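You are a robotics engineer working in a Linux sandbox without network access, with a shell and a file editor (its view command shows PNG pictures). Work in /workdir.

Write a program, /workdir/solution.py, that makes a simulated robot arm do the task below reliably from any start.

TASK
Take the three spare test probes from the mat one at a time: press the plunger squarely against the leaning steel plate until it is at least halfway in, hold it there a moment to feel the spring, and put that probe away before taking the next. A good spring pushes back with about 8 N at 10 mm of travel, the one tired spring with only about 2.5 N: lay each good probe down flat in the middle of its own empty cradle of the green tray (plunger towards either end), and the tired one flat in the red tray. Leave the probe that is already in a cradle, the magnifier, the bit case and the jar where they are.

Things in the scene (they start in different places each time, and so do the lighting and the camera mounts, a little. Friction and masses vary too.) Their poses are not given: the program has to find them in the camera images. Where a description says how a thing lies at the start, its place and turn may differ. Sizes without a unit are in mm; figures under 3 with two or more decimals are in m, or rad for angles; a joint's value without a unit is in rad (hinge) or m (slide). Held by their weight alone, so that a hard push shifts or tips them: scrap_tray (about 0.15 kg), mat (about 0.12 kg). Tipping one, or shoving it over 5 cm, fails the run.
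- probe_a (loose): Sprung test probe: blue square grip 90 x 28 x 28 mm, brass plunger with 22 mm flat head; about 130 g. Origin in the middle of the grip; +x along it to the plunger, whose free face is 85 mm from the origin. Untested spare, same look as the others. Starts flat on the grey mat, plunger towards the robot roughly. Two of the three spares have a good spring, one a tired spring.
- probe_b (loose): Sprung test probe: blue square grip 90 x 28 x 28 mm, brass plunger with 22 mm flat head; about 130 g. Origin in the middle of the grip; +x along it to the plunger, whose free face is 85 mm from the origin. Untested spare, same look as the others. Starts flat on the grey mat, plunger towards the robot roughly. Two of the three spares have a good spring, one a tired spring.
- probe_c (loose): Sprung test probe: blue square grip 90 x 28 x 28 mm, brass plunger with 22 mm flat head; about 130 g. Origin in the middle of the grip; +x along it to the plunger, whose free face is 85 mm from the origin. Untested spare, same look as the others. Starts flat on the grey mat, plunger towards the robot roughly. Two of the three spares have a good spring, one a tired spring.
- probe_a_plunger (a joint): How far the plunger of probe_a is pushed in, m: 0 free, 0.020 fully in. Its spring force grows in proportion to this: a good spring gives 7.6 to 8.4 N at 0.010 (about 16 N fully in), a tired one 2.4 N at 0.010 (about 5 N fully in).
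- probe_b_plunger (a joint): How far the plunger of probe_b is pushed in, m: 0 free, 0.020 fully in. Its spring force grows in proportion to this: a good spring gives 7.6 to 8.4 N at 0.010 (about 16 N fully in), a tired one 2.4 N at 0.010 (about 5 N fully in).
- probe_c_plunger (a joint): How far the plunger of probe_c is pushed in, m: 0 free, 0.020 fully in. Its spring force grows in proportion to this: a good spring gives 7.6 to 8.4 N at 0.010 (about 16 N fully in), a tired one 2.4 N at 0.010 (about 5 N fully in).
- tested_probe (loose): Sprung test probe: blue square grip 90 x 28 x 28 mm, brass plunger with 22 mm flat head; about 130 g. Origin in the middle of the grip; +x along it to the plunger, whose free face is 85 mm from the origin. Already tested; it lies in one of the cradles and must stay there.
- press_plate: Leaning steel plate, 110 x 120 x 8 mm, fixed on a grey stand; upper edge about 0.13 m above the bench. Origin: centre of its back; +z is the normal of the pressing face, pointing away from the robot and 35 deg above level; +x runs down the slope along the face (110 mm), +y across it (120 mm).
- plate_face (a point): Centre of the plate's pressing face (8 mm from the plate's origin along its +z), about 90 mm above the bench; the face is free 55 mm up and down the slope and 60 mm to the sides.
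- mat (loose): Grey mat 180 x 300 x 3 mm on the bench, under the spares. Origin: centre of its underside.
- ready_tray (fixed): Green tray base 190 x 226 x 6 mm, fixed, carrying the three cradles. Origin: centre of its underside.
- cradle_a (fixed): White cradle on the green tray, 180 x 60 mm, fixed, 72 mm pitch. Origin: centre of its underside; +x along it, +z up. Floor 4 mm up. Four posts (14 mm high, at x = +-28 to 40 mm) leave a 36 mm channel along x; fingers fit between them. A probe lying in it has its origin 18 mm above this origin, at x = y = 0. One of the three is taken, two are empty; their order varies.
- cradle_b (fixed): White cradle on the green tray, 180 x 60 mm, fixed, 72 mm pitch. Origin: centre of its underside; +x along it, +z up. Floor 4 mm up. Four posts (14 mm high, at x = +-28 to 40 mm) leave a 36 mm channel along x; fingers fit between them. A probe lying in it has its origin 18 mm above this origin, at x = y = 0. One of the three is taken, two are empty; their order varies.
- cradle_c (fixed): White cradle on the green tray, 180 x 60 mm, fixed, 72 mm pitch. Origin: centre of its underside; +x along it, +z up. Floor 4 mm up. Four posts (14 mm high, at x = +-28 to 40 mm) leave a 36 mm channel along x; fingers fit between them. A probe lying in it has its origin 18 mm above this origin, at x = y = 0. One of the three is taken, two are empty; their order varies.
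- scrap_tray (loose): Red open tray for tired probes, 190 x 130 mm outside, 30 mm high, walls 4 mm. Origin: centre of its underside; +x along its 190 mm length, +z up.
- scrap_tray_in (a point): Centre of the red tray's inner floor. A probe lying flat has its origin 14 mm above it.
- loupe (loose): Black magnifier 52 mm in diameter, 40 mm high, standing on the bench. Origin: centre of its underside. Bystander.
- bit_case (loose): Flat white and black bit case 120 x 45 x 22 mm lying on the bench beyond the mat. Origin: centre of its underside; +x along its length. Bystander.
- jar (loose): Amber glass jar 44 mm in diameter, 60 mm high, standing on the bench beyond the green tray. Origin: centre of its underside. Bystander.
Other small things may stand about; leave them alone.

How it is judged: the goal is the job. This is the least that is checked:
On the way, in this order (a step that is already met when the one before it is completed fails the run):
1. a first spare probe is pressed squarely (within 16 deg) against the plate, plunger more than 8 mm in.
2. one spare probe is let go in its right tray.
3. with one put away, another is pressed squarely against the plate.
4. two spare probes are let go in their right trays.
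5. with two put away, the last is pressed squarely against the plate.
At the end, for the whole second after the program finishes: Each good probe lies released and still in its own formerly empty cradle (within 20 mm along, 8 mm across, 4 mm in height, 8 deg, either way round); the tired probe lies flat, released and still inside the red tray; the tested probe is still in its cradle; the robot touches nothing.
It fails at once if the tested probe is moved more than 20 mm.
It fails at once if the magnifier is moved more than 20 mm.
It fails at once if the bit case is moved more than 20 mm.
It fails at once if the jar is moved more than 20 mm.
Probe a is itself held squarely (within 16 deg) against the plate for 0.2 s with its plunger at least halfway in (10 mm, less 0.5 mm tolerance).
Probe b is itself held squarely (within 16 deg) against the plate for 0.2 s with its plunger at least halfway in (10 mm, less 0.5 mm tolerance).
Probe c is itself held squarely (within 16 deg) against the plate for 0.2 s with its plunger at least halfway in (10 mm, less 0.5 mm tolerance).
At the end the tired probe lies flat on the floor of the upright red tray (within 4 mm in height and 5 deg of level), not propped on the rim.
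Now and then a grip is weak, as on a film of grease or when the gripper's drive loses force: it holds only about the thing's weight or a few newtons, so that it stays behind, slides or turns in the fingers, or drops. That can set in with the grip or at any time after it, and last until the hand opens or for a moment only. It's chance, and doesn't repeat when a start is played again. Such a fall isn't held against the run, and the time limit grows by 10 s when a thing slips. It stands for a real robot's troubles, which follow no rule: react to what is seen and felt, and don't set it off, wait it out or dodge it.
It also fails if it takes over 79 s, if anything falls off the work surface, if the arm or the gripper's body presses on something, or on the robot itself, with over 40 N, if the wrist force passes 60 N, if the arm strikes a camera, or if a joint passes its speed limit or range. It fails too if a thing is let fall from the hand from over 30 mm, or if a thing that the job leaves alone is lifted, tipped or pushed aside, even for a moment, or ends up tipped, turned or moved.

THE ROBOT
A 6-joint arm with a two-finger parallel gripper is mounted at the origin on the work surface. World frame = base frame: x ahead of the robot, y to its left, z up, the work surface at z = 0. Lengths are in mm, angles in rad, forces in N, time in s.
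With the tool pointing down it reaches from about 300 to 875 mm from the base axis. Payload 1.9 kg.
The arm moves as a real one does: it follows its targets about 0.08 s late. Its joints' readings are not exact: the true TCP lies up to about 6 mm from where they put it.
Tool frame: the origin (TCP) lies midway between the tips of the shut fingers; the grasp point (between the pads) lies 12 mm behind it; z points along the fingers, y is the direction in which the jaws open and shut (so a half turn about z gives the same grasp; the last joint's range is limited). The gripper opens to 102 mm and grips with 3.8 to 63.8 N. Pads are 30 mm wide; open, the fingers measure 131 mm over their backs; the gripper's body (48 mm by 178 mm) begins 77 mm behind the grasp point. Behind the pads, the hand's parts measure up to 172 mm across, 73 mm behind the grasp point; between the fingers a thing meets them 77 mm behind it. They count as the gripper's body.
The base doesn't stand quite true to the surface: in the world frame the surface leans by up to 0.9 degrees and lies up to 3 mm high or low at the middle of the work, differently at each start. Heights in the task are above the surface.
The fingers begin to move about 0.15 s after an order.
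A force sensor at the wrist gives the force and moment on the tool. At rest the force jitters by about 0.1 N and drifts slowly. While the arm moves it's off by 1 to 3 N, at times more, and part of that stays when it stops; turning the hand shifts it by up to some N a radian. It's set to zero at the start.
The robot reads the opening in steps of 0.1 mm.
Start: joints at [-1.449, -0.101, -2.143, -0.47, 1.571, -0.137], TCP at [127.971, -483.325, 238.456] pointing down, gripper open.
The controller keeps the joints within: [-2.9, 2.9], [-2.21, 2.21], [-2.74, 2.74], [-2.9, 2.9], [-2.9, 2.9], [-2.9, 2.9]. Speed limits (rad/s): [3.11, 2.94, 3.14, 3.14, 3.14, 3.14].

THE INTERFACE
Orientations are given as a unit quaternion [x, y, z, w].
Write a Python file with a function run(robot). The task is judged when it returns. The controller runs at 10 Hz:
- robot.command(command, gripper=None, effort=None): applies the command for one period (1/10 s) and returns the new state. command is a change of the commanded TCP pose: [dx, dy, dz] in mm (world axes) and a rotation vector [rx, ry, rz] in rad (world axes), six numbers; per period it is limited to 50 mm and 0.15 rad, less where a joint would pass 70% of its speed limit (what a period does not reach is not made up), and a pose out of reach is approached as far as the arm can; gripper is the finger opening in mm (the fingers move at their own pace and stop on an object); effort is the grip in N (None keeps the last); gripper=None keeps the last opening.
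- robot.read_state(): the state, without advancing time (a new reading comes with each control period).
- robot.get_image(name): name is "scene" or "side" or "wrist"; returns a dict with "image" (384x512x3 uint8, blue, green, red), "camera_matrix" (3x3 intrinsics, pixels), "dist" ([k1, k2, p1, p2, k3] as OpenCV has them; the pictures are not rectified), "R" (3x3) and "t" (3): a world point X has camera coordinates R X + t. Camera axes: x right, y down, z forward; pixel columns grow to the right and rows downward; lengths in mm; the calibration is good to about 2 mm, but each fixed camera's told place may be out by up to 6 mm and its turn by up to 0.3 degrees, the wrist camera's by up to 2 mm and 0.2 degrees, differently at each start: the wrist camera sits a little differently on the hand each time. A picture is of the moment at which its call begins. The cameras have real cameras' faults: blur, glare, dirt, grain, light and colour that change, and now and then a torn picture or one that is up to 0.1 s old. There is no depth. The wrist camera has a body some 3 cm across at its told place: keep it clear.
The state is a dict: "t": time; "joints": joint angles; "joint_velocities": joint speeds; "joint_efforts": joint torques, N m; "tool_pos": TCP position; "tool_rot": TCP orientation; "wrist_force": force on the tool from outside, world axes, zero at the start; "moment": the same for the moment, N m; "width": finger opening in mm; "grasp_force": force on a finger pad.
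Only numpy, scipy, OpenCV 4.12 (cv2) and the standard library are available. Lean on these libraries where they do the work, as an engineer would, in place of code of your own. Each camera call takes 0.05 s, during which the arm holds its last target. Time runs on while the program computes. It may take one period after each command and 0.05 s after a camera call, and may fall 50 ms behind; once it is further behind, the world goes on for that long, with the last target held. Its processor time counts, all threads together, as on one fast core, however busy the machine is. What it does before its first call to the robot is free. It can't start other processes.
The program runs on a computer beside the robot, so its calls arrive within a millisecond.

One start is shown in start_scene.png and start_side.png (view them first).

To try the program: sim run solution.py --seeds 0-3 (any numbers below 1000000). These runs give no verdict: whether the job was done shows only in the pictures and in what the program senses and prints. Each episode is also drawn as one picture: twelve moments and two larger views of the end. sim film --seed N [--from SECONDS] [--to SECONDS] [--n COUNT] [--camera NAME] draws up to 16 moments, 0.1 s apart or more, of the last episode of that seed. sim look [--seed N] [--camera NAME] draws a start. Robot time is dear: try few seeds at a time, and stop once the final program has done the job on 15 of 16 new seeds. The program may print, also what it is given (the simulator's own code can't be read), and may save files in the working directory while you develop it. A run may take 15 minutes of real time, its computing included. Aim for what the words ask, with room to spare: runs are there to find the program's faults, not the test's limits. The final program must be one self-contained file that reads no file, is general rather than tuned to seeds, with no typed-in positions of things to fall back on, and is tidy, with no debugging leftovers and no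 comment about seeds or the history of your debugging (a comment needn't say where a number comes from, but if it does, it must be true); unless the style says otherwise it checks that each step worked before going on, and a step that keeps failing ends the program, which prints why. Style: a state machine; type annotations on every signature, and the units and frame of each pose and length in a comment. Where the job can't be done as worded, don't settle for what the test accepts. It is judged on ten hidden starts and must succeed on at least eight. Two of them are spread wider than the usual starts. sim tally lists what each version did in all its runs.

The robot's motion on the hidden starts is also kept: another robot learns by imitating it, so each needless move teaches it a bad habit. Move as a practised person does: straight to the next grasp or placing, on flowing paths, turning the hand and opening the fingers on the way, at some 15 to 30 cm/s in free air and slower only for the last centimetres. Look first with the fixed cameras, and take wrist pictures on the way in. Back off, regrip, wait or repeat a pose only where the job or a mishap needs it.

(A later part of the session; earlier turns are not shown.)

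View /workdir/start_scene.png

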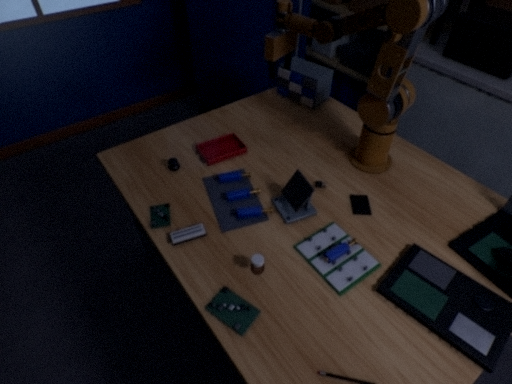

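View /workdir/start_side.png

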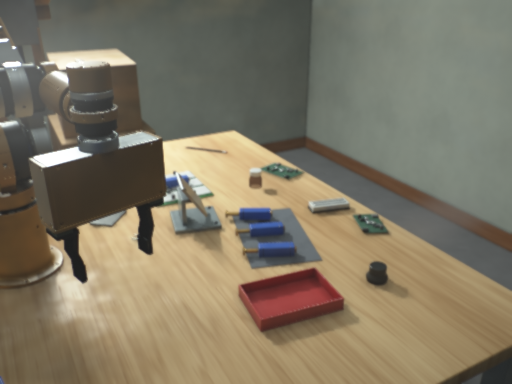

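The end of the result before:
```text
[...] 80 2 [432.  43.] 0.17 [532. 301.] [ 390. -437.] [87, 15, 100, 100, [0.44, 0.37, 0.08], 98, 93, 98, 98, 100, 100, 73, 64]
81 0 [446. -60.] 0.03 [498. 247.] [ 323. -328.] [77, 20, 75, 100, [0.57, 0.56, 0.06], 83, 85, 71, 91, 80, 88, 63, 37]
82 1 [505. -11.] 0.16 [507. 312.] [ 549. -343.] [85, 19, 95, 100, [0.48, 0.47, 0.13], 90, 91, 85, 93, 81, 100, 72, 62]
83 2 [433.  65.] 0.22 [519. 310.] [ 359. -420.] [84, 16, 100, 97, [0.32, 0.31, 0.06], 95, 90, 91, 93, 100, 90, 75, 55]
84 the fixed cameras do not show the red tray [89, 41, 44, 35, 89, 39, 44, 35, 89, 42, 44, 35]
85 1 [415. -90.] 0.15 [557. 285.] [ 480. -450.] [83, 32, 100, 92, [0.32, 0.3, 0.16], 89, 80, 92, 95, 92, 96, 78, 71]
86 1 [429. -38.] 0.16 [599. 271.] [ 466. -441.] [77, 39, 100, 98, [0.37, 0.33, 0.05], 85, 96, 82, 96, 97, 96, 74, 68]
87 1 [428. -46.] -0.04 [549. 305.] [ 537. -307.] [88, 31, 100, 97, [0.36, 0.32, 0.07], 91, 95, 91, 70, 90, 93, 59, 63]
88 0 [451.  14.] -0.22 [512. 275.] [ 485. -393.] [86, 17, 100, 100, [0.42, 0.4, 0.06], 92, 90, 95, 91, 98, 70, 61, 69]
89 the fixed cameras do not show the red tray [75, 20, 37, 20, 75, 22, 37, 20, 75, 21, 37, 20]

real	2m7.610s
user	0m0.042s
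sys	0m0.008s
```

```bash
cd /workdir; cat > dev/show.py <<'E'
import sys,pickle,cv2,numpy as np
sys.path.insert(0,'.')
import solution as S
r=[]
for k in map(int,sys.argv[1:]):
    d=pickle.load(open(f'data/g{k}.pkl','rb'))
    a=np.clip(S.make_view(d['scene'],5).image*170,0,255).astype('u1')[90:350,130:430]
    b=np.clip(S.make_view(d['side'][:1],5).image*200,0,255).astype('u1')[110:370,120:420]
    t=np.hstack([a,b]).copy();cv2.putText(t,str(k),(5,25),0,.8,(0,255,255),2);r.append(t)
while len(r)%3: r.append(r[0]*0)
cv2.imwrite('pics/t.png',np.vstack([np.hstack(r[i:i+3]) for i in range(0,len(r),3)]))
E
python3 dev/show.py 49 58 56 70 75 40 68 84 89 64 67 72 57 48 54
```

View /workdir/pics/t.png

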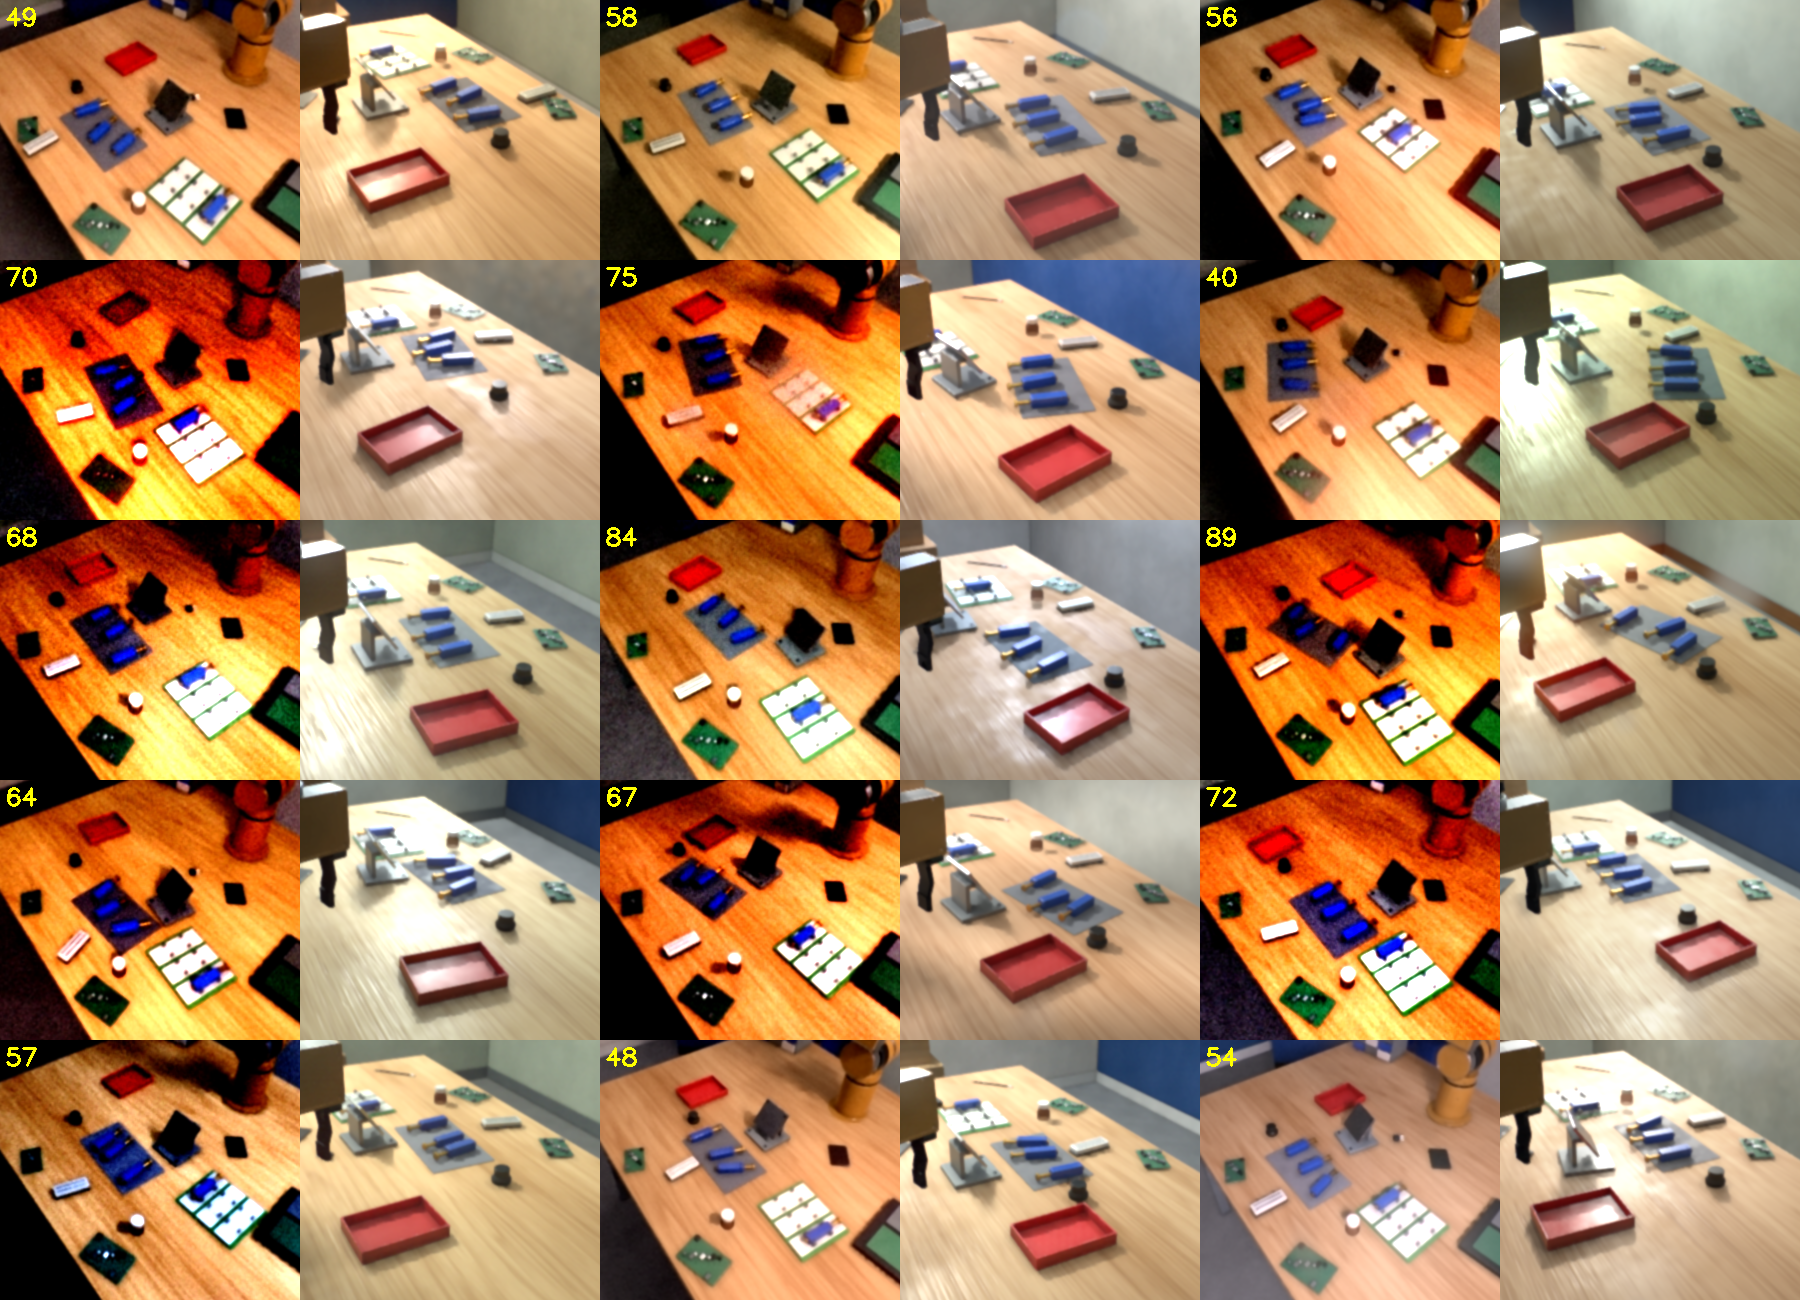

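```bash
cd /workdir; export OMP_NUM_THREADS=1; python3 - <<'E'
import pickle,cv2,numpy as np,sys
np.set_printoptions(precision=2,suppress=True,linewidth=200)
import solution as S
T={n:[] for n in('scene','side','wrist')}
for k in range(90):
    d=pickle.load(open(f'data/g{k}.pkl','rb'))
    for n in T: T[n].append(np.percentile(d[n][0]['image'],85))
for n in T: print(n,np.array(T[n]).astype(int))
ims=[]
for k in np.argsort(T['wrist'])[:4]:
    ims.append(pickle.load(open(f'data/g{k}.pkl','rb'))['wrist'][0]['image'])
for k in np.argsort(T['side'])[:4]:
    ims.append(pickle.load(open(f'data/g{k}.pkl','rb'))['side'][0]['image'])
for k in np.argsort(T['scene'])[:4]:
    ims.append(pickle.load(open(f'data/g{k}.pkl','rb'))['scene'][0]['image'])
cv2.imwrite('pics/t.png',np.vstack([np.hstack(ims[i:i+4]) for i in (0,4,8)]))
st=S.settle
def s2(v,sh,p):
    if sh is not S.PROBE: print('   ',{id(S.PLATE):'plate',id(S.READY):'ready',id(S.SCRAP):'scrap'}[id(sh)],p)
    return st(v,sh,p)
S.settle=s2
class R:
    def __init__(s,d): s.d=d;s.i=0
    def read_state(s): return s.d['state']
    def get_image(s,n): s.i+=1;return s.d[n][s.i%3]
for k in (49,58,56,70,75,40,68,84,89):
    print(k);d=pickle.load(open(f'data/g{k}.pkl','rb'));v=S.Arm(R(d)).fixed_views()
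    r=S.find_ready_tray(v);s=S.find_scrap_tray(v);p=S.find_plate(v,[t for t in (r,s) if t])
E
```

View /workdir/pics/t.png

```text
scene [ 88  40  64  49  48  80  18 111 102  76  58  35  97  98  20  25  21  69  85  72  87  79 109  38  31  86  43  31  66  93 128  77  83  94  70  81  79  88  60  18  40  64  52  85  72  83  49  13  85
  52  54  40  55  76 131  94  54  19  54  61  68  51  72  19  21  58  75  19  13  86  12  61  15  68  66  21  29  41  18  31  46  19  25  93  24  94  53  66  51  18]
side [162 168 169 219 101 115 178 171 133 159 107 169 124 116 154 220 235 198 220 112 128 154 143 163 108 153 117 166 118 137 154 167 159 159 155 171 140 110 135 186 106 127 125 149 118 109 162 116 125
 110 144 148 171 138 180 128 131 155 110 117 133 127 132 124 112 131 153 166 116 162 170 107 185  95 121 118 162 105 112 108 175 152 173 123 122 108 153 132 148 129]
wrist [245 123 173 125 192 153 164 183 199 173 210 190 170 193 169 133 170 185 236 163 144 149 173 207 135 198 151 150 198 132 164 159 255 218 146 203 187 179 216 135 235 179 233 142 178 134 245 145 165
 211 172 189 204 150 191 208 178 121 194 136 161 154 233 228 212 170 138 157 169 235 223 155 106 145 248 170 167 200 185 159 185 129 138 186 150 198 202 117 174 186]
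49
    ready [590.  300.    0.    0.1   0. ]
    scrap [ 346. -344.    0.    0.    0.]
    plate [686.   0.   0.   0.   0.]
58
    ready [482. 248.   0.   0.   0.]
    scrap [ 422. -492.    0.    0.    0.]
    plate [622. -96.   0.   0.   0.]
56
    ready [330.  608.    0.    0.1   0. ]
    scrap [ 482. -456.    0.    0.    0.]
    plate [406. -80.   0.   0.   0.]
70
    ready [342.  460.    0.    0.1   0. ]
    scrap [ 402.   -328.      0.      0.26    0.  ]
    plate [430.    24.     0.    -0.12   0.  ]
75
    ready [334.   604.     0.     0.21   0.  ]
    scrap [ 450. -472.    0.    0.    0.]
    plate [422.   -40.     0.     0.12   0.  ]
40
    ready [494. 372.   0.   0.   0.]
    scrap [ 426. -392.    0.    0.    0.]
    plate [526. 280.   0.   0.   0.]
68
    ready [538.  312.    0.   -0.1   0. ]
    scrap [ 458.   -452.      0.     -1.57    0.  ]
    plate [ 422.   -104.      0.     -0.12    0.  ]
84
    ready [598.  316.    0.   -0.1   0. ]
    scrap [ 530.   -468.      0.     -1.57    0.  ]
    plate [414.   104.     0.    -0.12   0.  ]
89
    ready [586.  336.    0.   -0.1   0. ]
    scrap [ 374.   -276.      0.     -1.57    0.  ]
    plate [502.   112.     0.     0.12   0.  ]
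```

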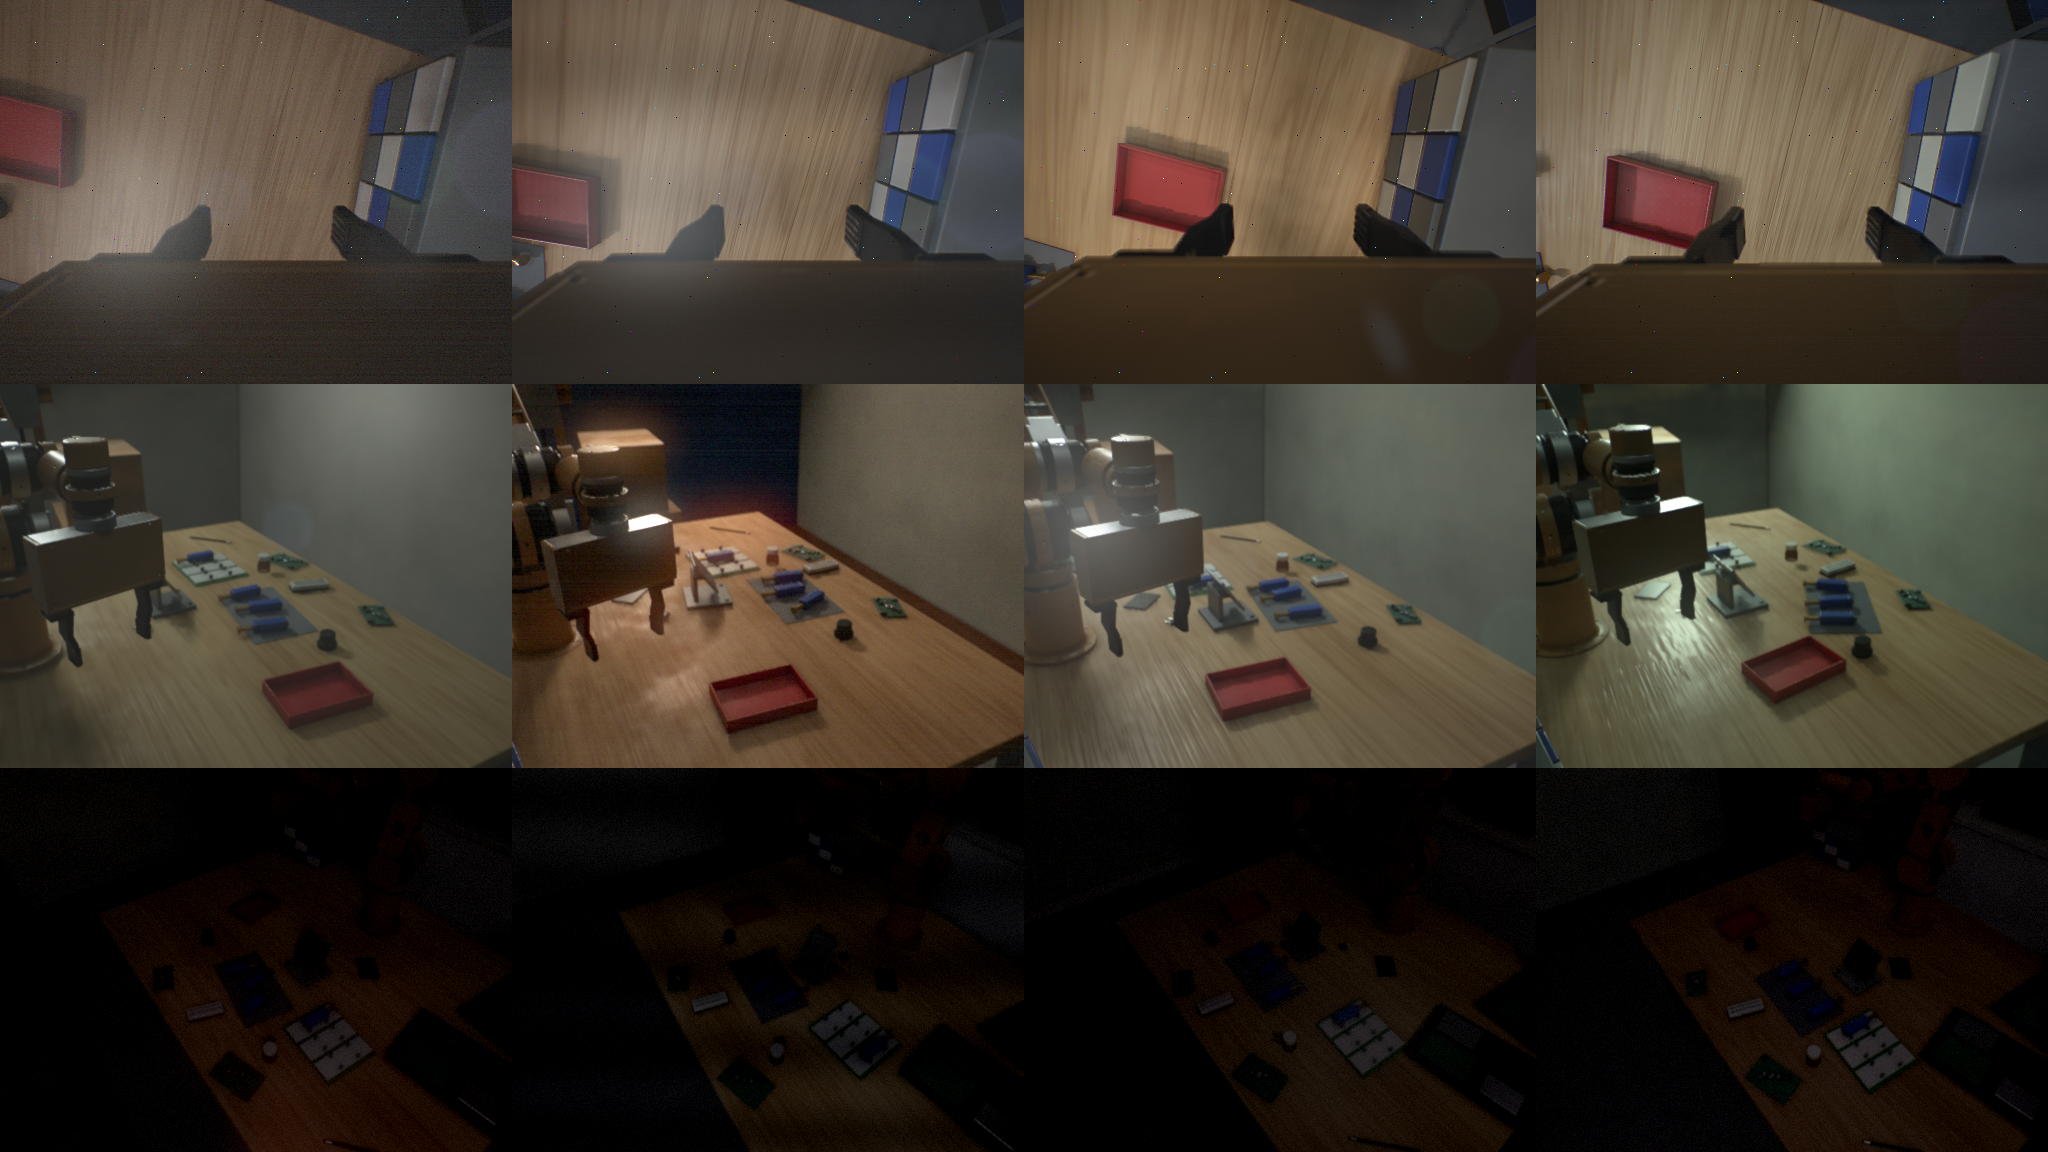

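```bash
cd /workdir; cat dev/ed.py; export OMP_NUM_THREADS=1; PYTHONPATH=dev python3 - <<'E'
s=open('solution.py').read()
def rep(a,b):
    global s
    assert s.count(a)==1,(s.count(a),a); s=s.replace(a,b)
def between(a,b,new):
    global s
    i=s.index(a);j=s.index(b,i); s=s[:i]+new+s[j:]

rep("""    image = sum(cv2.medianBlur(s["image"], 3).astype(np.float32) for s in shots)
""","""    image = cv2.medianBlur(sum(s["image"].astype(np.float32) for s in shots), 3)
""")
rep("def ready_shape() -> Shape:","def ready_shape(colour: Array) -> Shape:")
rep("return Shape(GREEN, parts +","return Shape(colour, parts +")
rep("""PROBE, PLATE, READY, SCRAP = probe_shape(), plate_shape(), ready_shape(), scrap_shape()
""","""PROBE, PLATE, READY, SCRAP = probe_shape(), plate_shape(), ready_shape(GREEN), scrap_shape()
READY_AFAR = ready_shape(GREEN - 0.6)   # from afar the thin green strips show as dark more than green
""")
between("def colour_map(","def match_pattern(",'''def bench_image(view: View, height: float) -> Array:
    """The colour of each bench cell, were it at height mm; black where unseen."""
    pixels = view.project(np.dstack([BENCH, np.full(BENCH.shape[:2], height)]))
    return view.sample(view.image, pixels) * view.sample(view.clear, pixels)[..., None]


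def colour_map(view: View, colour: Array, height: float) -> Array:
    """How strongly each bench cell shows a colour, were it at height mm; 0 where unseen."""
    image = bench_image(view, height)
    return (image @ colour.astype(np.float32)) / (image @ np.ones(3, np.float32) + 0.25)


''')
between("def settle(","def blue_patches(",'''def settle(views: Sequence[View], shape: Shape, candidates: Sequence[Pose], count: int = 1) -> list[Thing]:
    """Fit a shape at each rough pose; returns up to count separate fits, the best borne out first."""
    fits = []
    for pose in candidates:
        start = Thing(shape, pose, spread(10, 3, 0.1))
        # The view that shows it best leads, since either may be too poor to be trusted alone.
        trials = [(*fit_edges(view, start), view) for view in views]
        thing, merit, lead = max(trials, key=lambda trial: trial[1])
        if merit < 0.8 * AGREEMENT:
            continue
        for view in views:
            fitted, share = fit_edges(view, thing) if view is not lead else (thing, 0.0)
            thing, merit = fitted if share > 0.8 * AGREEMENT else thing, merit + share
        thing.spread = thing.spread + spread(5, 3, 0.03)    # the arm's readings are off as well
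        fits.append((merit, thing))
    found: list[Thing] = []
    for _, thing in sorted(fits, key=lambda fit: -fit[0]):
        if all(np.linalg.norm(thing.pose[:2] - other.pose[:2]) > 30 for other in found):
            found.append(thing)
    return found[:count]


''')
between("def taken_cradle(","# ---------------------------------------------------------------------------------- motion",'''def taken_cradle(views: Sequence[View], tray: Pose) -> int:
    """Index of the cradle that looks bluest in the views that show all three."""
    spots = to_world(tray, np.array([[[x, y, 30] for x in range(-30, 31, 6)] for y in CRADLE_Y]))
    blueness = np.zeros(len(CRADLE_Y))
    for view in views:
        colours = view.sample(view.image, view.project(spots))
        blueness += view.shows(spots.reshape(-1, 3)).all() * (colours @ BLUE / (colours.sum(-1) + 0.25)).mean(1)
    return int(blueness.argmax())


def find_ready_tray(views: Sequence[View]) -> list[Thing]:
    """Look for the three white cradles, which stand out from the wood in the blue channel."""
    white = np.log(bench_image(views[0], CRADLE_FLOOR)[..., 0] + 0.3)
    pattern = [(0, 220, 250, -1)] + [(y, 180, 60, 1) for y in CRADLE_Y]
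    matches = match_pattern(white, pattern, np.radians(np.arange(-48, 49, 6)), 2)
    return [Thing(READY, tray.pose, tray.spread)
            for tray in settle(views[:1], READY_AFAR, [pose for pose, _ in matches])]


def find_scrap_tray(views: Sequence[View]) -> list[Thing]:
    pattern, yaws = [(0, 250, 200, -1), (0, 195, 145, 1)], np.radians(np.arange(-90, 90, 15))
    matches = [match_pattern(colour_map(view, RED, 15.0), pattern, yaws, 1)[0] for view in views]
    return settle(views, SCRAP, [pose for pose, _ in matches])


def edge_directions(view: View) -> Array:
    """Per pixel, the cosine and sine of twice the gradient's angle; faint gradients count for less."""
    smooth = cv2.GaussianBlur(np.sqrt(np.maximum(view.image, 0) + 0.02) @ PLATE.colour.T, (0, 0), 1.3)
    gx, gy = cv2.Sobel(smooth, -1, 1, 0, scale=1 / 8), cv2.Sobel(smooth, -1, 0, 1, scale=1 / 8)
    doubled = np.dstack([(gx * gx - gy * gy).sum(-1), 2 * (gx * gy).sum(-1)])
    return doubled * view.clear[..., None] / ((gx * gx + gy * gy).sum(-1, keepdims=True) + 0.015 ** 2)


def find_plate(views: Sequence[View], others: Sequence[Thing]) -> list[Thing]:
    """Try the plate's edges all over the free bench, facing away from the robot."""
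    cells = BENCH[::2, ::2][IN_REACH[::2, ::2]]
    keep = (np.linalg.norm(cells, axis=1) < 700) & (np.abs(cells[:, 1]) < cells[:, 0])
    for other in others:
        keep &= np.linalg.norm(cells - other.pose[:2], axis=1) > 90
    cells = np.column_stack([cells[keep], np.zeros(keep.sum())]).astype(np.float32)

    yaws = np.radians(np.arange(-42, 43, 7))
    scores = np.zeros((len(yaws), len(cells)))
    for view in views:
        directions = edge_directions(view)
        for score, yaw in zip(scores, yaws):
            index, normal = edge_samples(view, PLATE, make_pose(np.median(cells, 0), yaw), screened=False)
            outline = to_world(make_pose((0, 0, 0), yaw), PLATE.points[index[::2]]).astype(np.float32)
            nx, ny = normal[::2].T
            seen = view.sample(directions, view.project(cells[:, None] + outline))
            score += (seen[..., 0] * (nx * nx - ny * ny) + seen[..., 1] * 2 * nx * ny).mean(1)
    find_plate.dbg = cells, scores
    row, cell = np.unravel_index(scores.argmax(), scores.shape)
    return settle(views, PLATE, [make_pose(cells[cell], yaws[row])])


''')
between("""            ready, scrap = find_ready_tray""","""            self.spares = [Spare""",'''            ready, scrap = find_ready_tray(views), find_scrap_tray(views)
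            if not ready or not scrap:
                missing = "the red tray" if ready else "the green tray"
                continue
            self.ready, self.scrap, self.taken = ready[0], scrap[0], taken_cradle(views, ready[0].pose)
            patches = blue_patches(views, 5, [self.cradle_pose(index) for index in range(3)])
            probes = settle(views, PROBE, patches, 3)
            plate = find_plate(views, [*ready, *scrap, *probes])
            if not plate or len(probes) < 3:
                missing = "three spare probes" if plate else "the plate"
                continue
            self.plate = plate[0]
''')
open('solution.py','w').write(s)
E
cat > dev/ts2.py <<'E'
import sys,pickle,glob,time; sys.path.insert(0,'.');sys.path.insert(0,'dev')
import solution as S, v7 as O, numpy as np,cv2
np.set_printoptions(precision=0,suppress=True,linewidth=190)
notes=[]
fe=S.fit_edges
def f2(v,t):
    f,s=fe(v,t);notes.append(int(s*100));return f,s
S.fit_edges=f2
st=S.settle
def s2(*a):
    notes.append('|');return st(*a)
S.settle=s2
class R:
    def __init__(s,d): s.d=d;s.i=0
    def read_state(s): return s.d['state']
    def get_image(s,n): s.i+=1;return s.d[n][s.i%len(s.d[n])]
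ims=[];res={}
ks=[int(a) for a in sys.argv[1:]] or range(len(glob.glob('data/g*.pkl')))
for k in ks:
    d=pickle.load(open(f'data/g{k}.pkl','rb'))
    j=S.Job(R(d));notes.clear();t0=time.process_time()
    try: j.survey()
    except S.Failure as e: print(k,e,*notes);continue
    dt=time.process_time()-t0
    o=O.Job(R(d))
    try:
        o.survey();f=lambda a,b:np.linalg.norm((a.pose-b.pose)*[1,1,1,100,0])
        df=np.array([f(j.plate,o.plate),f(j.ready,o.ready),f(j.scrap,o.scrap),max(min(f(a.thing,b.thing) for b in o.spares) for a in j.spares),99*(j.taken!=o.taken)])
    except O.Failure: df='old failed'
    ex=''
    if hasattr(S.find_plate,'dbg'):
        c,sc=S.find_plate.dbg;b=sc.max(0);ex=f'{b.max():.2f}/{b[np.linalg.norm(c-c[b.argmax()],axis=1)>40].max():.2f}'
    print(k,df,ex,f'{dt:.2f}s',*notes)
    res[k]=dict(plate=j.plate.pose,ready=j.ready.pose,scrap=j.scrap.pose,taken=j.taken,probes=[s.thing.pose for s in j.spares])
    v=j.arm.fixed_views()[0];im=np.clip(np.sqrt(np.maximum(v.image,0))*170,0,255).astype('u1')
    for t in [j.plate,j.ready,j.scrap,S.Thing(S.PROBE,j.cradle_pose(j.taken),None)]+[s.thing for s in j.spares]:
        i,n=S.edge_samples(v,t.shape,t.pose)
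        for q in v.project(S.to_world(t.pose,t.shape.points[i])).round().astype(int): im[q[1],q[0]]=(255,255,0)
    im=im[100:340,160:420].copy();cv2.putText(im,str(k),(5,20),0,.6,(0,255,255),2);ims.append(im)
if len(sys.argv)==1: pickle.dump(res,open('data/ref.pkl','wb'))
while len(ims)%7: ims.append(ims[0]*0)
ims=ims[-49:]
cv2.imwrite('pics/t.png',np.vstack([np.hstack(ims[i:i+7]) for i in range(0,len(ims),7)]))
E
python3 dev/ts2.py
```

```text
class Ed:
    def __init__(s): s.s=open('/workdir/solution.py').read()
    def rep(s,a,b):
        assert s.s.count(a)==1,(a,s.s.count(a)); s.s=s.s.replace(a,b)
    def between(s,a,b,new):
        i=s.s.index(a);j=s.s.index(b,i);s.s=s.s[:i]+new+s.s[j:]
    def save(s): open('/workdir/solution.py','w').write(s.s)
0 [4. 0. 1. 0. 0.] 1.22/0.54 1.78s | 86 26 | 100 97 97 100 97 97 | 100 97 94 100 100 100 100 80 88 19 80 32 32 35 | 68 87 66
1 [1. 1. 1. 4. 0.] 1.15/0.60 1.71s | 21 87 | 100 100 100 100 100 100 | 74 96 74 80 61 66 80 93 77 37 41 38 57 27 | 84 42 46
2 [3. 1. 0. 1. 0.] 0.94/0.43 1.66s | 83 9 | 95 100 95 95 100 95 | 94 93 91 88 90 91 94 96 94 43 30 | 65 84 65
3 [1. 1. 0. 1. 0.] 1.14/0.55 1.58s | 88 20 | 100 98 98 15 8 | 94 91 90 90 60 58 94 64 64 43 87 41 | 70 57 57
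4 [0. 1. 3. 1. 0.] 1.09/0.44 1.74s | 81 3 | 100 91 91 100 92 91 | 85 90 86 97 90 91 91 96 84 43 47 | 73 68 65
5 [6. 3. 1. 2. 0.] 0.95/0.51 1.67s | 84 2 | 100 100 98 100 100 98 | 90 90 88 86 85 87 95 80 80 90 79 85 29 51 28 | 72 64 48
6 [1. 1. 2. 4. 0.] 1.19/0.60 1.67s | 79 2 | 31 30 67 98 60 | 74 93 74 75 93 74 62 95 88 35 43 38 28 | 58 71 58
7 the fixed cameras do not show the green tray | 21 22 | 100 100 100 100 100 100 | 21 22 | 100 100 100 100 100 100 | 21 22 | 100 100 100 100 100 100
8 [3. 1. 2. 1. 0.] 1.06/0.53 1.75s | 29 83 | 100 100 98 98 100 98 | 97 100 97 95 100 95 92 98 92 36 70 35 | 65 90 67
9 [0. 1. 1. 2. 0.] 1.11/0.56 1.56s | 80 6 | 98 98 98 38 38 | 89 91 87 94 91 91 91 91 93 | 71 67 65
10 [3. 0. 0. 1. 0.] 1.10/0.55 1.86s | 86 16 | 100 100 100 100 100 100 | 92 93 91 86 93 86 91 95 91 27 51 25 20 32 | 72 80 69
11 [1. 3. 0. 1. 0.] 1.19/0.51 1.73s | 83 0 | 100 100 100 45 38 | 98 88 88 94 87 90 97 93 93 45 38 30 12 | 56 64 56
12 [0. 0. 0. 0. 0.] 1.17/0.64 1.66s | 81 23 | 98 100 98 98 100 98 | 97 93 91 100 85 87 100 95 95 50 0 0 50 45 46 | 80 56 54
13 [0. 1. 1. 2. 0.] 1.18/0.57 1.70s | 84 10 | 100 100 100 42 37 | 91 88 88 88 83 87 94 66 37 | 75 68 71
14 [0. 1. 1. 4. 0.] 1.16/0.64 1.71s | 86 38 | 28 30 71 100 65 | 75 100 86 67 88 74 87 95 85 29 33 46 29 | 54 80 56
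15 [0. 4. 5. 2. 0.] 0.85/0.46 1.75s | 84 33 | 74 100 74 70 100 72 | 84 95 84 85 96 85 85 69 87 41 28 62 25 35 | 67 84 66
16 [2. 4. 2. 4. 0.] 0.87/0.45 1.65s | 85 21 | 82 100 82 75 100 75 | 83 100 85 78 98 78 66 91 77 27 32 53 29 33 | 61 78 58
17 [1. 0. 1. 0. 0.] 1.28/0.64 1.79s | 84 12 | 100 100 100 40 37 | 100 100 100 94 95 95 100 74 72 43 41 41 32 | 74 51 55
18 [1. 1. 1. 0. 0.] 1.00/0.44 1.58s | 81 7 | 100 100 100 100 100 100 | 95 93 93 95 91 91 98 91 90 47 0 20 29 | 80 65 68
19 [4. 1. 1. 9. 0.] 1.25/0.61 1.63s | 80 28 | 95 92 95 97 98 100 | 87 96 87 87 98 87 92 98 92 | 76 69 38
20 [4. 0. 2. 6. 0.] 0.73/0.44 1.69s | 84 23 | 98 98 98 98 98 98 | 92 95 92 93 95 91 94 95 94 49 48 48 30 62 41 | 67 61 69
21 [0. 2. 1. 1. 0.] 1.25/0.68 1.80s | 83 2 | 100 100 100 100 100 100 | 90 93 92 86 90 85 97 93 90 41 27 | 67 67 65
22 [0. 3. 1. 4. 0.] 1.10/0.68 1.68s | 82 22 | 94 98 92 94 98 92 | 95 100 95 97 100 97 98 100 98 38 0 43 33 | 65 48 74
23 [4. 1. 6. 6. 0.] 1.18/0.63 1.73s | 80 21 | 88 100 91 92 98 91 | 87 93 89 85 91 88 83 95 87 80 41 38 30 36 | 63 80 63
24 [ 2.  2.  1. 15.  0.] 1.20/0.53 1.81s | 84 35 | 97 100 100 97 100 100 | 87 91 87 88 98 88 90 95 90 36 37 36 41 | 65 66 65
25 [2. 1. 1. 0. 0.] 1.15/0.58 1.47s | 83 36 | 100 97 97 100 97 97 | 91 93 92 92 91 90 92 83 81 | 67 72 71
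26 [3. 2. 1. 1. 0.] 1.31/0.57 1.75s | 81 12 | 100 100 100 100 100 100 | 86 93 89 87 90 88 92 95 92 | 75 77 69
27 [2. 1. 1. 1. 0.] 1.19/0.54 1.65s | 85 4 | 95 94 94 40 42 | 98 80 62 90 56 58 100 88 83 32 27 38 25 | 66 49 54
28 [0. 1. 1. 2. 0.] 1.22/0.56 1.83s | 84 0 | 100 98 98 100 98 98 | 94 95 90 94 90 87 90 63 63 23 48 25 | 81 58 49
29 [2. 0. 1. 4. 0.] 0.85/0.57 1.74s | 85 21 | 100 100 100 100 100 100 | 97 90 87 91 88 87 97 98 97 45 25 | 74 84 71
30 [2. 0. 1. 5. 0.] 0.99/0.51 1.61s | 85 23 | 100 100 100 100 100 100 | 94 98 92 87 95 87 86 96 85 16 74 28 | 74 57 66
31 [4. 1. 1. 2. 0.] 1.06/0.56 1.66s | 81 6 | 100 100 100 100 100 100 | 91 98 91 97 100 95 94 96 94 29 75 28 | 66 76 66
32 [4. 0. 1. 0. 0.] 1.10/0.57 1.59s | 83 22 | 100 95 95 100 95 95 | 92 91 91 95 93 91 98 95 93 46 0 50 35 35 | 69 48 43
33 [0. 1. 1. 1. 0.] 1.24/0.55 1.78s | 81 11 | 100 100 100 100 100 100 | 100 100 100 100 92 92 98 79 80 37 41 32 87 31 | 73 69 70
34 [2. 1. 1. 3. 0.] 1.01/0.48 1.74s | 3 81 | 100 97 97 100 97 97 | 98 96 98 97 100 97 94 98 94 37 35 44 34 | 66 63 66
35 [ 9.  1.  1. 17.  0.] 0.95/0.43 1.68s | 2 88 | 100 81 81 100 60 81 | 91 50 46 94 77 79 95 53 56 | 74 70 65
36 [6. 1. 1. 1. 0.] 0.98/0.57 1.70s | 85 5 | 100 88 92 100 90 92 | 91 81 80 97 91 91 89 93 89 45 30 44 32 | 71 79 71
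37 [1. 0. 0. 0. 0.] 1.23/0.67 1.85s | 85 21 | 100 100 100 100 100 100 | 98 87 93 100 96 96 100 96 95 40 54 39 39 33 | 66 57 56
38 [0. 1. 1. 1. 0.] 1.09/0.49 1.74s | 87 20 | 100 100 100 100 100 100 | 97 100 97 98 100 98 94 100 94 41 22 | 86 60 60
39 [2. 1. 2. 6. 0.] 1.24/0.59 1.56s | 84 5 | 91 100 92 94 100 92 | 81 86 78 74 98 70 87 93 85 38 90 41 34 51 14 | 67 59 50
40 old failed 1.20/0.57 1.77s | 84 0 | 100 100 100 100 100 100 | 96 100 95 98 100 100 95 100 95 49 52 44 48 24 19 | 62 63 62
41 [2. 1. 1. 3. 0.] 1.26/0.62 1.60s | 83 12 | 100 100 100 100 100 100 | 91 95 91 98 100 100 94 97 95 44 40 29 45 | 70 56 56
42 [1. 1. 0. 1. 0.] 1.20/0.56 1.76s | 86 3 | 100 100 100 100 100 100 | 95 91 90 98 96 96 100 100 100 49 0 0 34 40 | 66 68 66
43 [2. 1. 1. 1. 0.] 0.93/0.40 1.73s | 82 23 | 100 100 100 100 100 100 | 94 90 90 95 87 85 89 95 90 23 51 29 56 36 35 | 76 80 75
44 [0. 1. 2. 3. 0.] 1.34/0.63 1.80s | 83 6 | 100 98 100 100 98 100 | 98 100 98 100 100 100 98 100 98 35 33 39 19 | 80 55 68
45 [0. 1. 0. 1. 0.] 1.11/0.59 1.58s | 86 3 | 100 100 100 47 41 | 95 91 91 89 54 53 87 63 63 38 0 | 68 56 57
46 [2. 1. 7. 4. 0.] 1.00/0.64 1.77s | 81 5 | 98 98 98 100 98 98 | 100 100 100 95 100 97 94 100 94 51 30 33 39 31 | 71 55 34
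47 [ 6.  2. 19.  2.  0.] 1.06/0.56 1.71s | 82 17 | 40 41 94 85 85 | 81 48 58 80 53 54 81 57 57 72 37 38 56 0 0 | 61 47 48
48 [5. 1. 3. 2. 0.] 0.98/0.59 1.55s | 81 30 | 100 100 100 100 98 98 | 97 77 76 100 79 79 90 95 91 40 79 40 49 37 40 | 72 81 75
49 old failed 1.29/0.58 1.54s | 83 6 | 100 98 98 100 98 98 | 87 91 87 98 95 95 91 91 89 | 61 68 56
50 [3. 0. 1. 1. 0.] 1.08/0.52 1.45s | 82 36 | 95 100 95 95 100 95 | 98 100 98 98 93 91 93 98 93 42 76 41 54 0 0 | 62 81 59
51 [1. 1. 1. 1. 0.] 1.02/0.50 1.19s | 81 32 | 100 98 98 100 98 98 | 92 90 95 89 93 89 86 95 83 37 28 | 79 62 66
52 [ 2. 72.  0.  1. 99.] 0.92/0.60 1.25s | 83 0 | 100 98 98 100 98 98 | 95 74 75 97 70 69 95 95 95 40 27 47 33 | 77 56 58
53 [4. 1. 1. 4. 0.] 0.93/0.54 1.35s | 82 28 | 100 100 100 100 100 100 | 92 95 92 92 96 92 97 75 74 43 83 28 32 50 21 | 72 66 64
54 [0. 1. 2. 0. 0.] 1.00/0.64 1.43s | 89 2 | 100 94 94 100 94 94 | 97 82 82 90 88 85 98 62 70 100 61 48 97 83 69 | 71 62 61
55 [ 1.  1.  1. 12.  0.] 0.71/0.50 1.45s | 82 23 | 100 100 100 100 100 100 | 83 100 83 83 91 85 84 96 84 22 47 | 75 76 74
56 old failed 1.23/0.57 1.32s | 85 10 | 98 100 97 97 100 97 | 97 88 93 100 71 71 90 70 70 47 55 58 44 50 45 | 72 87 72
57 [ 5.  1.  4. 18.  0.] 1.11/0.56 1.29s | 83 30 | 57 40 38 65 100 65 | 81 98 80 80 85 80 70 69 66 61 35 35 59 0 0 | 64 73 65
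58 old failed 1.16/0.54 1.16s | 82 2 | 100 100 100 100 100 100 | 91 96 94 94 100 94 88 100 92 32 28 29 35 | 73 76 78
59 [2. 1. 3. 2. 0.] 1.01/0.60 1.59s | 83 4 | 100 98 98 100 98 98 | 86 93 86 92 95 92 97 98 97 37 51 37 | 63 78 66
60 [3. 2. 0. 1. 0.] 0.84/0.57 1.20s | 82 6 | 100 100 100 100 100 100 | 94 95 94 95 91 91 89 96 87 43 45 43 75 43 | 71 81 74
61 [0. 1. 2. 0. 0.] 1.11/0.52 1.46s | 91 20 | 100 100 98 100 100 100 | 97 93 93 97 90 87 97 90 90 43 0 25 33 | 73 67 67
62 [2. 1. 1. 1. 0.] 0.96/0.45 1.40s | 82 32 | 100 97 97 100 97 97 | 87 91 86 94 100 94 97 100 97 45 37 37 44 | 70 77 75
63 [ 2. 72.  2.  6. 99.] 1.05/0.55 1.41s | 85 9 | 31 15 90 100 90 | 81 96 85 72 77 79 81 96 83 29 46 54 54 38 | 69 71 68
64 [  1.   1. 153.   8.   0.] 0.95/0.56 1.42s | 83 9 | 34 37 95 97 94 | 83 67 62 95 100 94 71 80 73 48 30 27 31 30 | 66 71 66
65 [1. 1. 1. 2. 0.] 1.15/0.67 1.51s | 80 37 | 100 100 100 100 100 100 | 89 93 89 74 95 72 95 95 95 58 29 34 39 26 | 76 67 67
66 [2. 1. 2. 2. 0.] 1.15/0.64 1.92s | 83 4 | 100 98 97 100 97 97 | 85 65 72 91 95 92 86 80 80 32 22 62 39 35 | 75 59 60
67 [  2.   4. 154.   9.   0.] 1.22/0.70 1.56s | 81 38 | 60 40 40 44 98 60 | 82 98 82 61 96 70 80 98 81 49 39 41 38 22 | 69 55 60
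68 old failed 1.17/0.61 1.28s | 83 38 | 44 41 94 100 92 | 78 96 76 87 91 87 68 95 70 88 39 41 44 46 | 55 88 58
69 [3. 1. 2. 2. 0.] 0.99/0.55 1.65s | 85 6 | 100 100 98 100 100 98 | 91 93 91 91 100 91 94 98 94 28 0 | 84 77 63
70 old failed 1.11/0.56 1.79s | 77 17 | 22 0 84 100 82 | 86 85 87 81 41 41 77 63 51 43 37 54 44 45 | 44 57 42
71 [0. 1. 2. 5. 0.] 1.18/0.61 1.68s | 81 23 | 98 100 98 98 100 98 | 97 95 95 95 100 95 86 98 90 43 51 34 | 86 65 69
72 [  7.   2. 170.   4.   0.] 0.89/0.50 1.71s | 83 17 | 48 41 41 82 98 85 | 81 85 83 77 90 76 83 91 83 46 39 44 46 | 72 81 67
73 [0. 0. 0. 1. 0.] 0.98/0.46 1.78s | 86 33 | 97 98 95 95 98 95 | 97 98 97 95 100 97 94 98 94 50 33 36 16 26 | 83 53 52
74 [ 0. 71.  1. 25. 99.] 1.19/0.62 1.64s | 86 3 | 100 98 98 45 40 | 89 55 57 95 85 88 86 65 62 42 0 | 70 60 59
75 old failed 1.10/0.62 1.62s | 28 71 | 58 42 37 68 98 68 | 70 100 71 91 98 92 80 100 80 46 30 44 38 | 74 64 65
76 [ 1.  5.  2. 10.  0.] 1.18/0.60 1.43s | 80 39 | 52 40 40 75 100 77 | 92 53 50 84 100 87 77 87 81 41 45 52 0 0 | 67 71 66
77 [2. 2. 1. 2. 0.] 1.10/0.59 1.28s | 82 18 | 100 100 100 100 100 100 | 97 100 97 94 54 62 97 60 62 43 44 45 36 | 74 74 74
78 [ 3. 73. 18.  5. 99.] 1.07/0.64 1.60s | 81 3 | 52 92 67 71 92 70 | 84 98 83 87 88 88 81 90 81 27 25 51 22 20 | 55 67 55
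79 [1. 2. 0. 2. 0.] 1.23/0.58 1.57s | 84 29 | 71 100 74 72 100 71 | 68 98 71 78 87 83 77 75 70 32 34 37 20 | 72 78 73
80 [1. 1. 1. 1. 0.] 1.16/0.63 1.59s | 85 10 | 100 100 100 100 100 100 | 97 96 93 98 98 98 100 100 100 32 26 40 39 | 79 60 62
81 [0. 4. 1. 6. 0.] 1.11/0.55 1.65s | 81 0 | 44 21 80 100 85 | 76 95 74 83 91 80 78 87 77 70 25 32 50 43 42 | 63 58 37
82 [3. 2. 1. 6. 0.] 1.21/0.57 1.80s | 82 14 | 94 100 92 92 100 92 | 91 91 90 88 96 88 92 93 92 50 50 50 39 41 | 75 66 63
83 [0. 1. 1. 1. 0.] 0.99/0.50 1.24s | 87 6 | 100 97 97 100 97 97 | 97 91 91 90 95 91 100 88 90 48 25 26 33 34 | 76 58 51
84 old failed 1.01/0.49 1.14s | 84 10 | 48 35 34 34 37 | 90 88 88 94 90 91 94 98 94 37 34 50 35 34 | 66 91 67
85 [4. 2. 2. 1. 0.] 1.06/0.55 1.63s | 83 30 | 100 92 92 100 94 92 | 89 80 80 92 95 92 94 96 92 36 0 35 0 | 81 73 69
86 [2. 1. 1. 2. 0.] 1.22/0.58 1.63s | 82 36 | 100 98 98 100 98 98 | 86 96 87 82 96 82 94 96 95 51 62 35 35 33 | 76 69 68
87 [2. 1. 1. 2. 0.] 0.97/0.54 1.58s | 90 0 | 100 98 97 42 40 | 90 95 90 92 72 70 95 93 95 58 45 53 47 0 | 65 49 62
88 [1. 1. 0. 1. 0.] 1.04/0.46 1.65s | 86 12 | 100 100 100 100 100 100 | 95 90 91 97 91 91 95 69 70 41 45 37 36 | 64 66 65
89 old failed 1.06/0.48 1.62s | 79 42 | 32 20 68 100 52 | 86 90 86 84 95 81 76 93 75 48 43 32 | 75 70 70
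```

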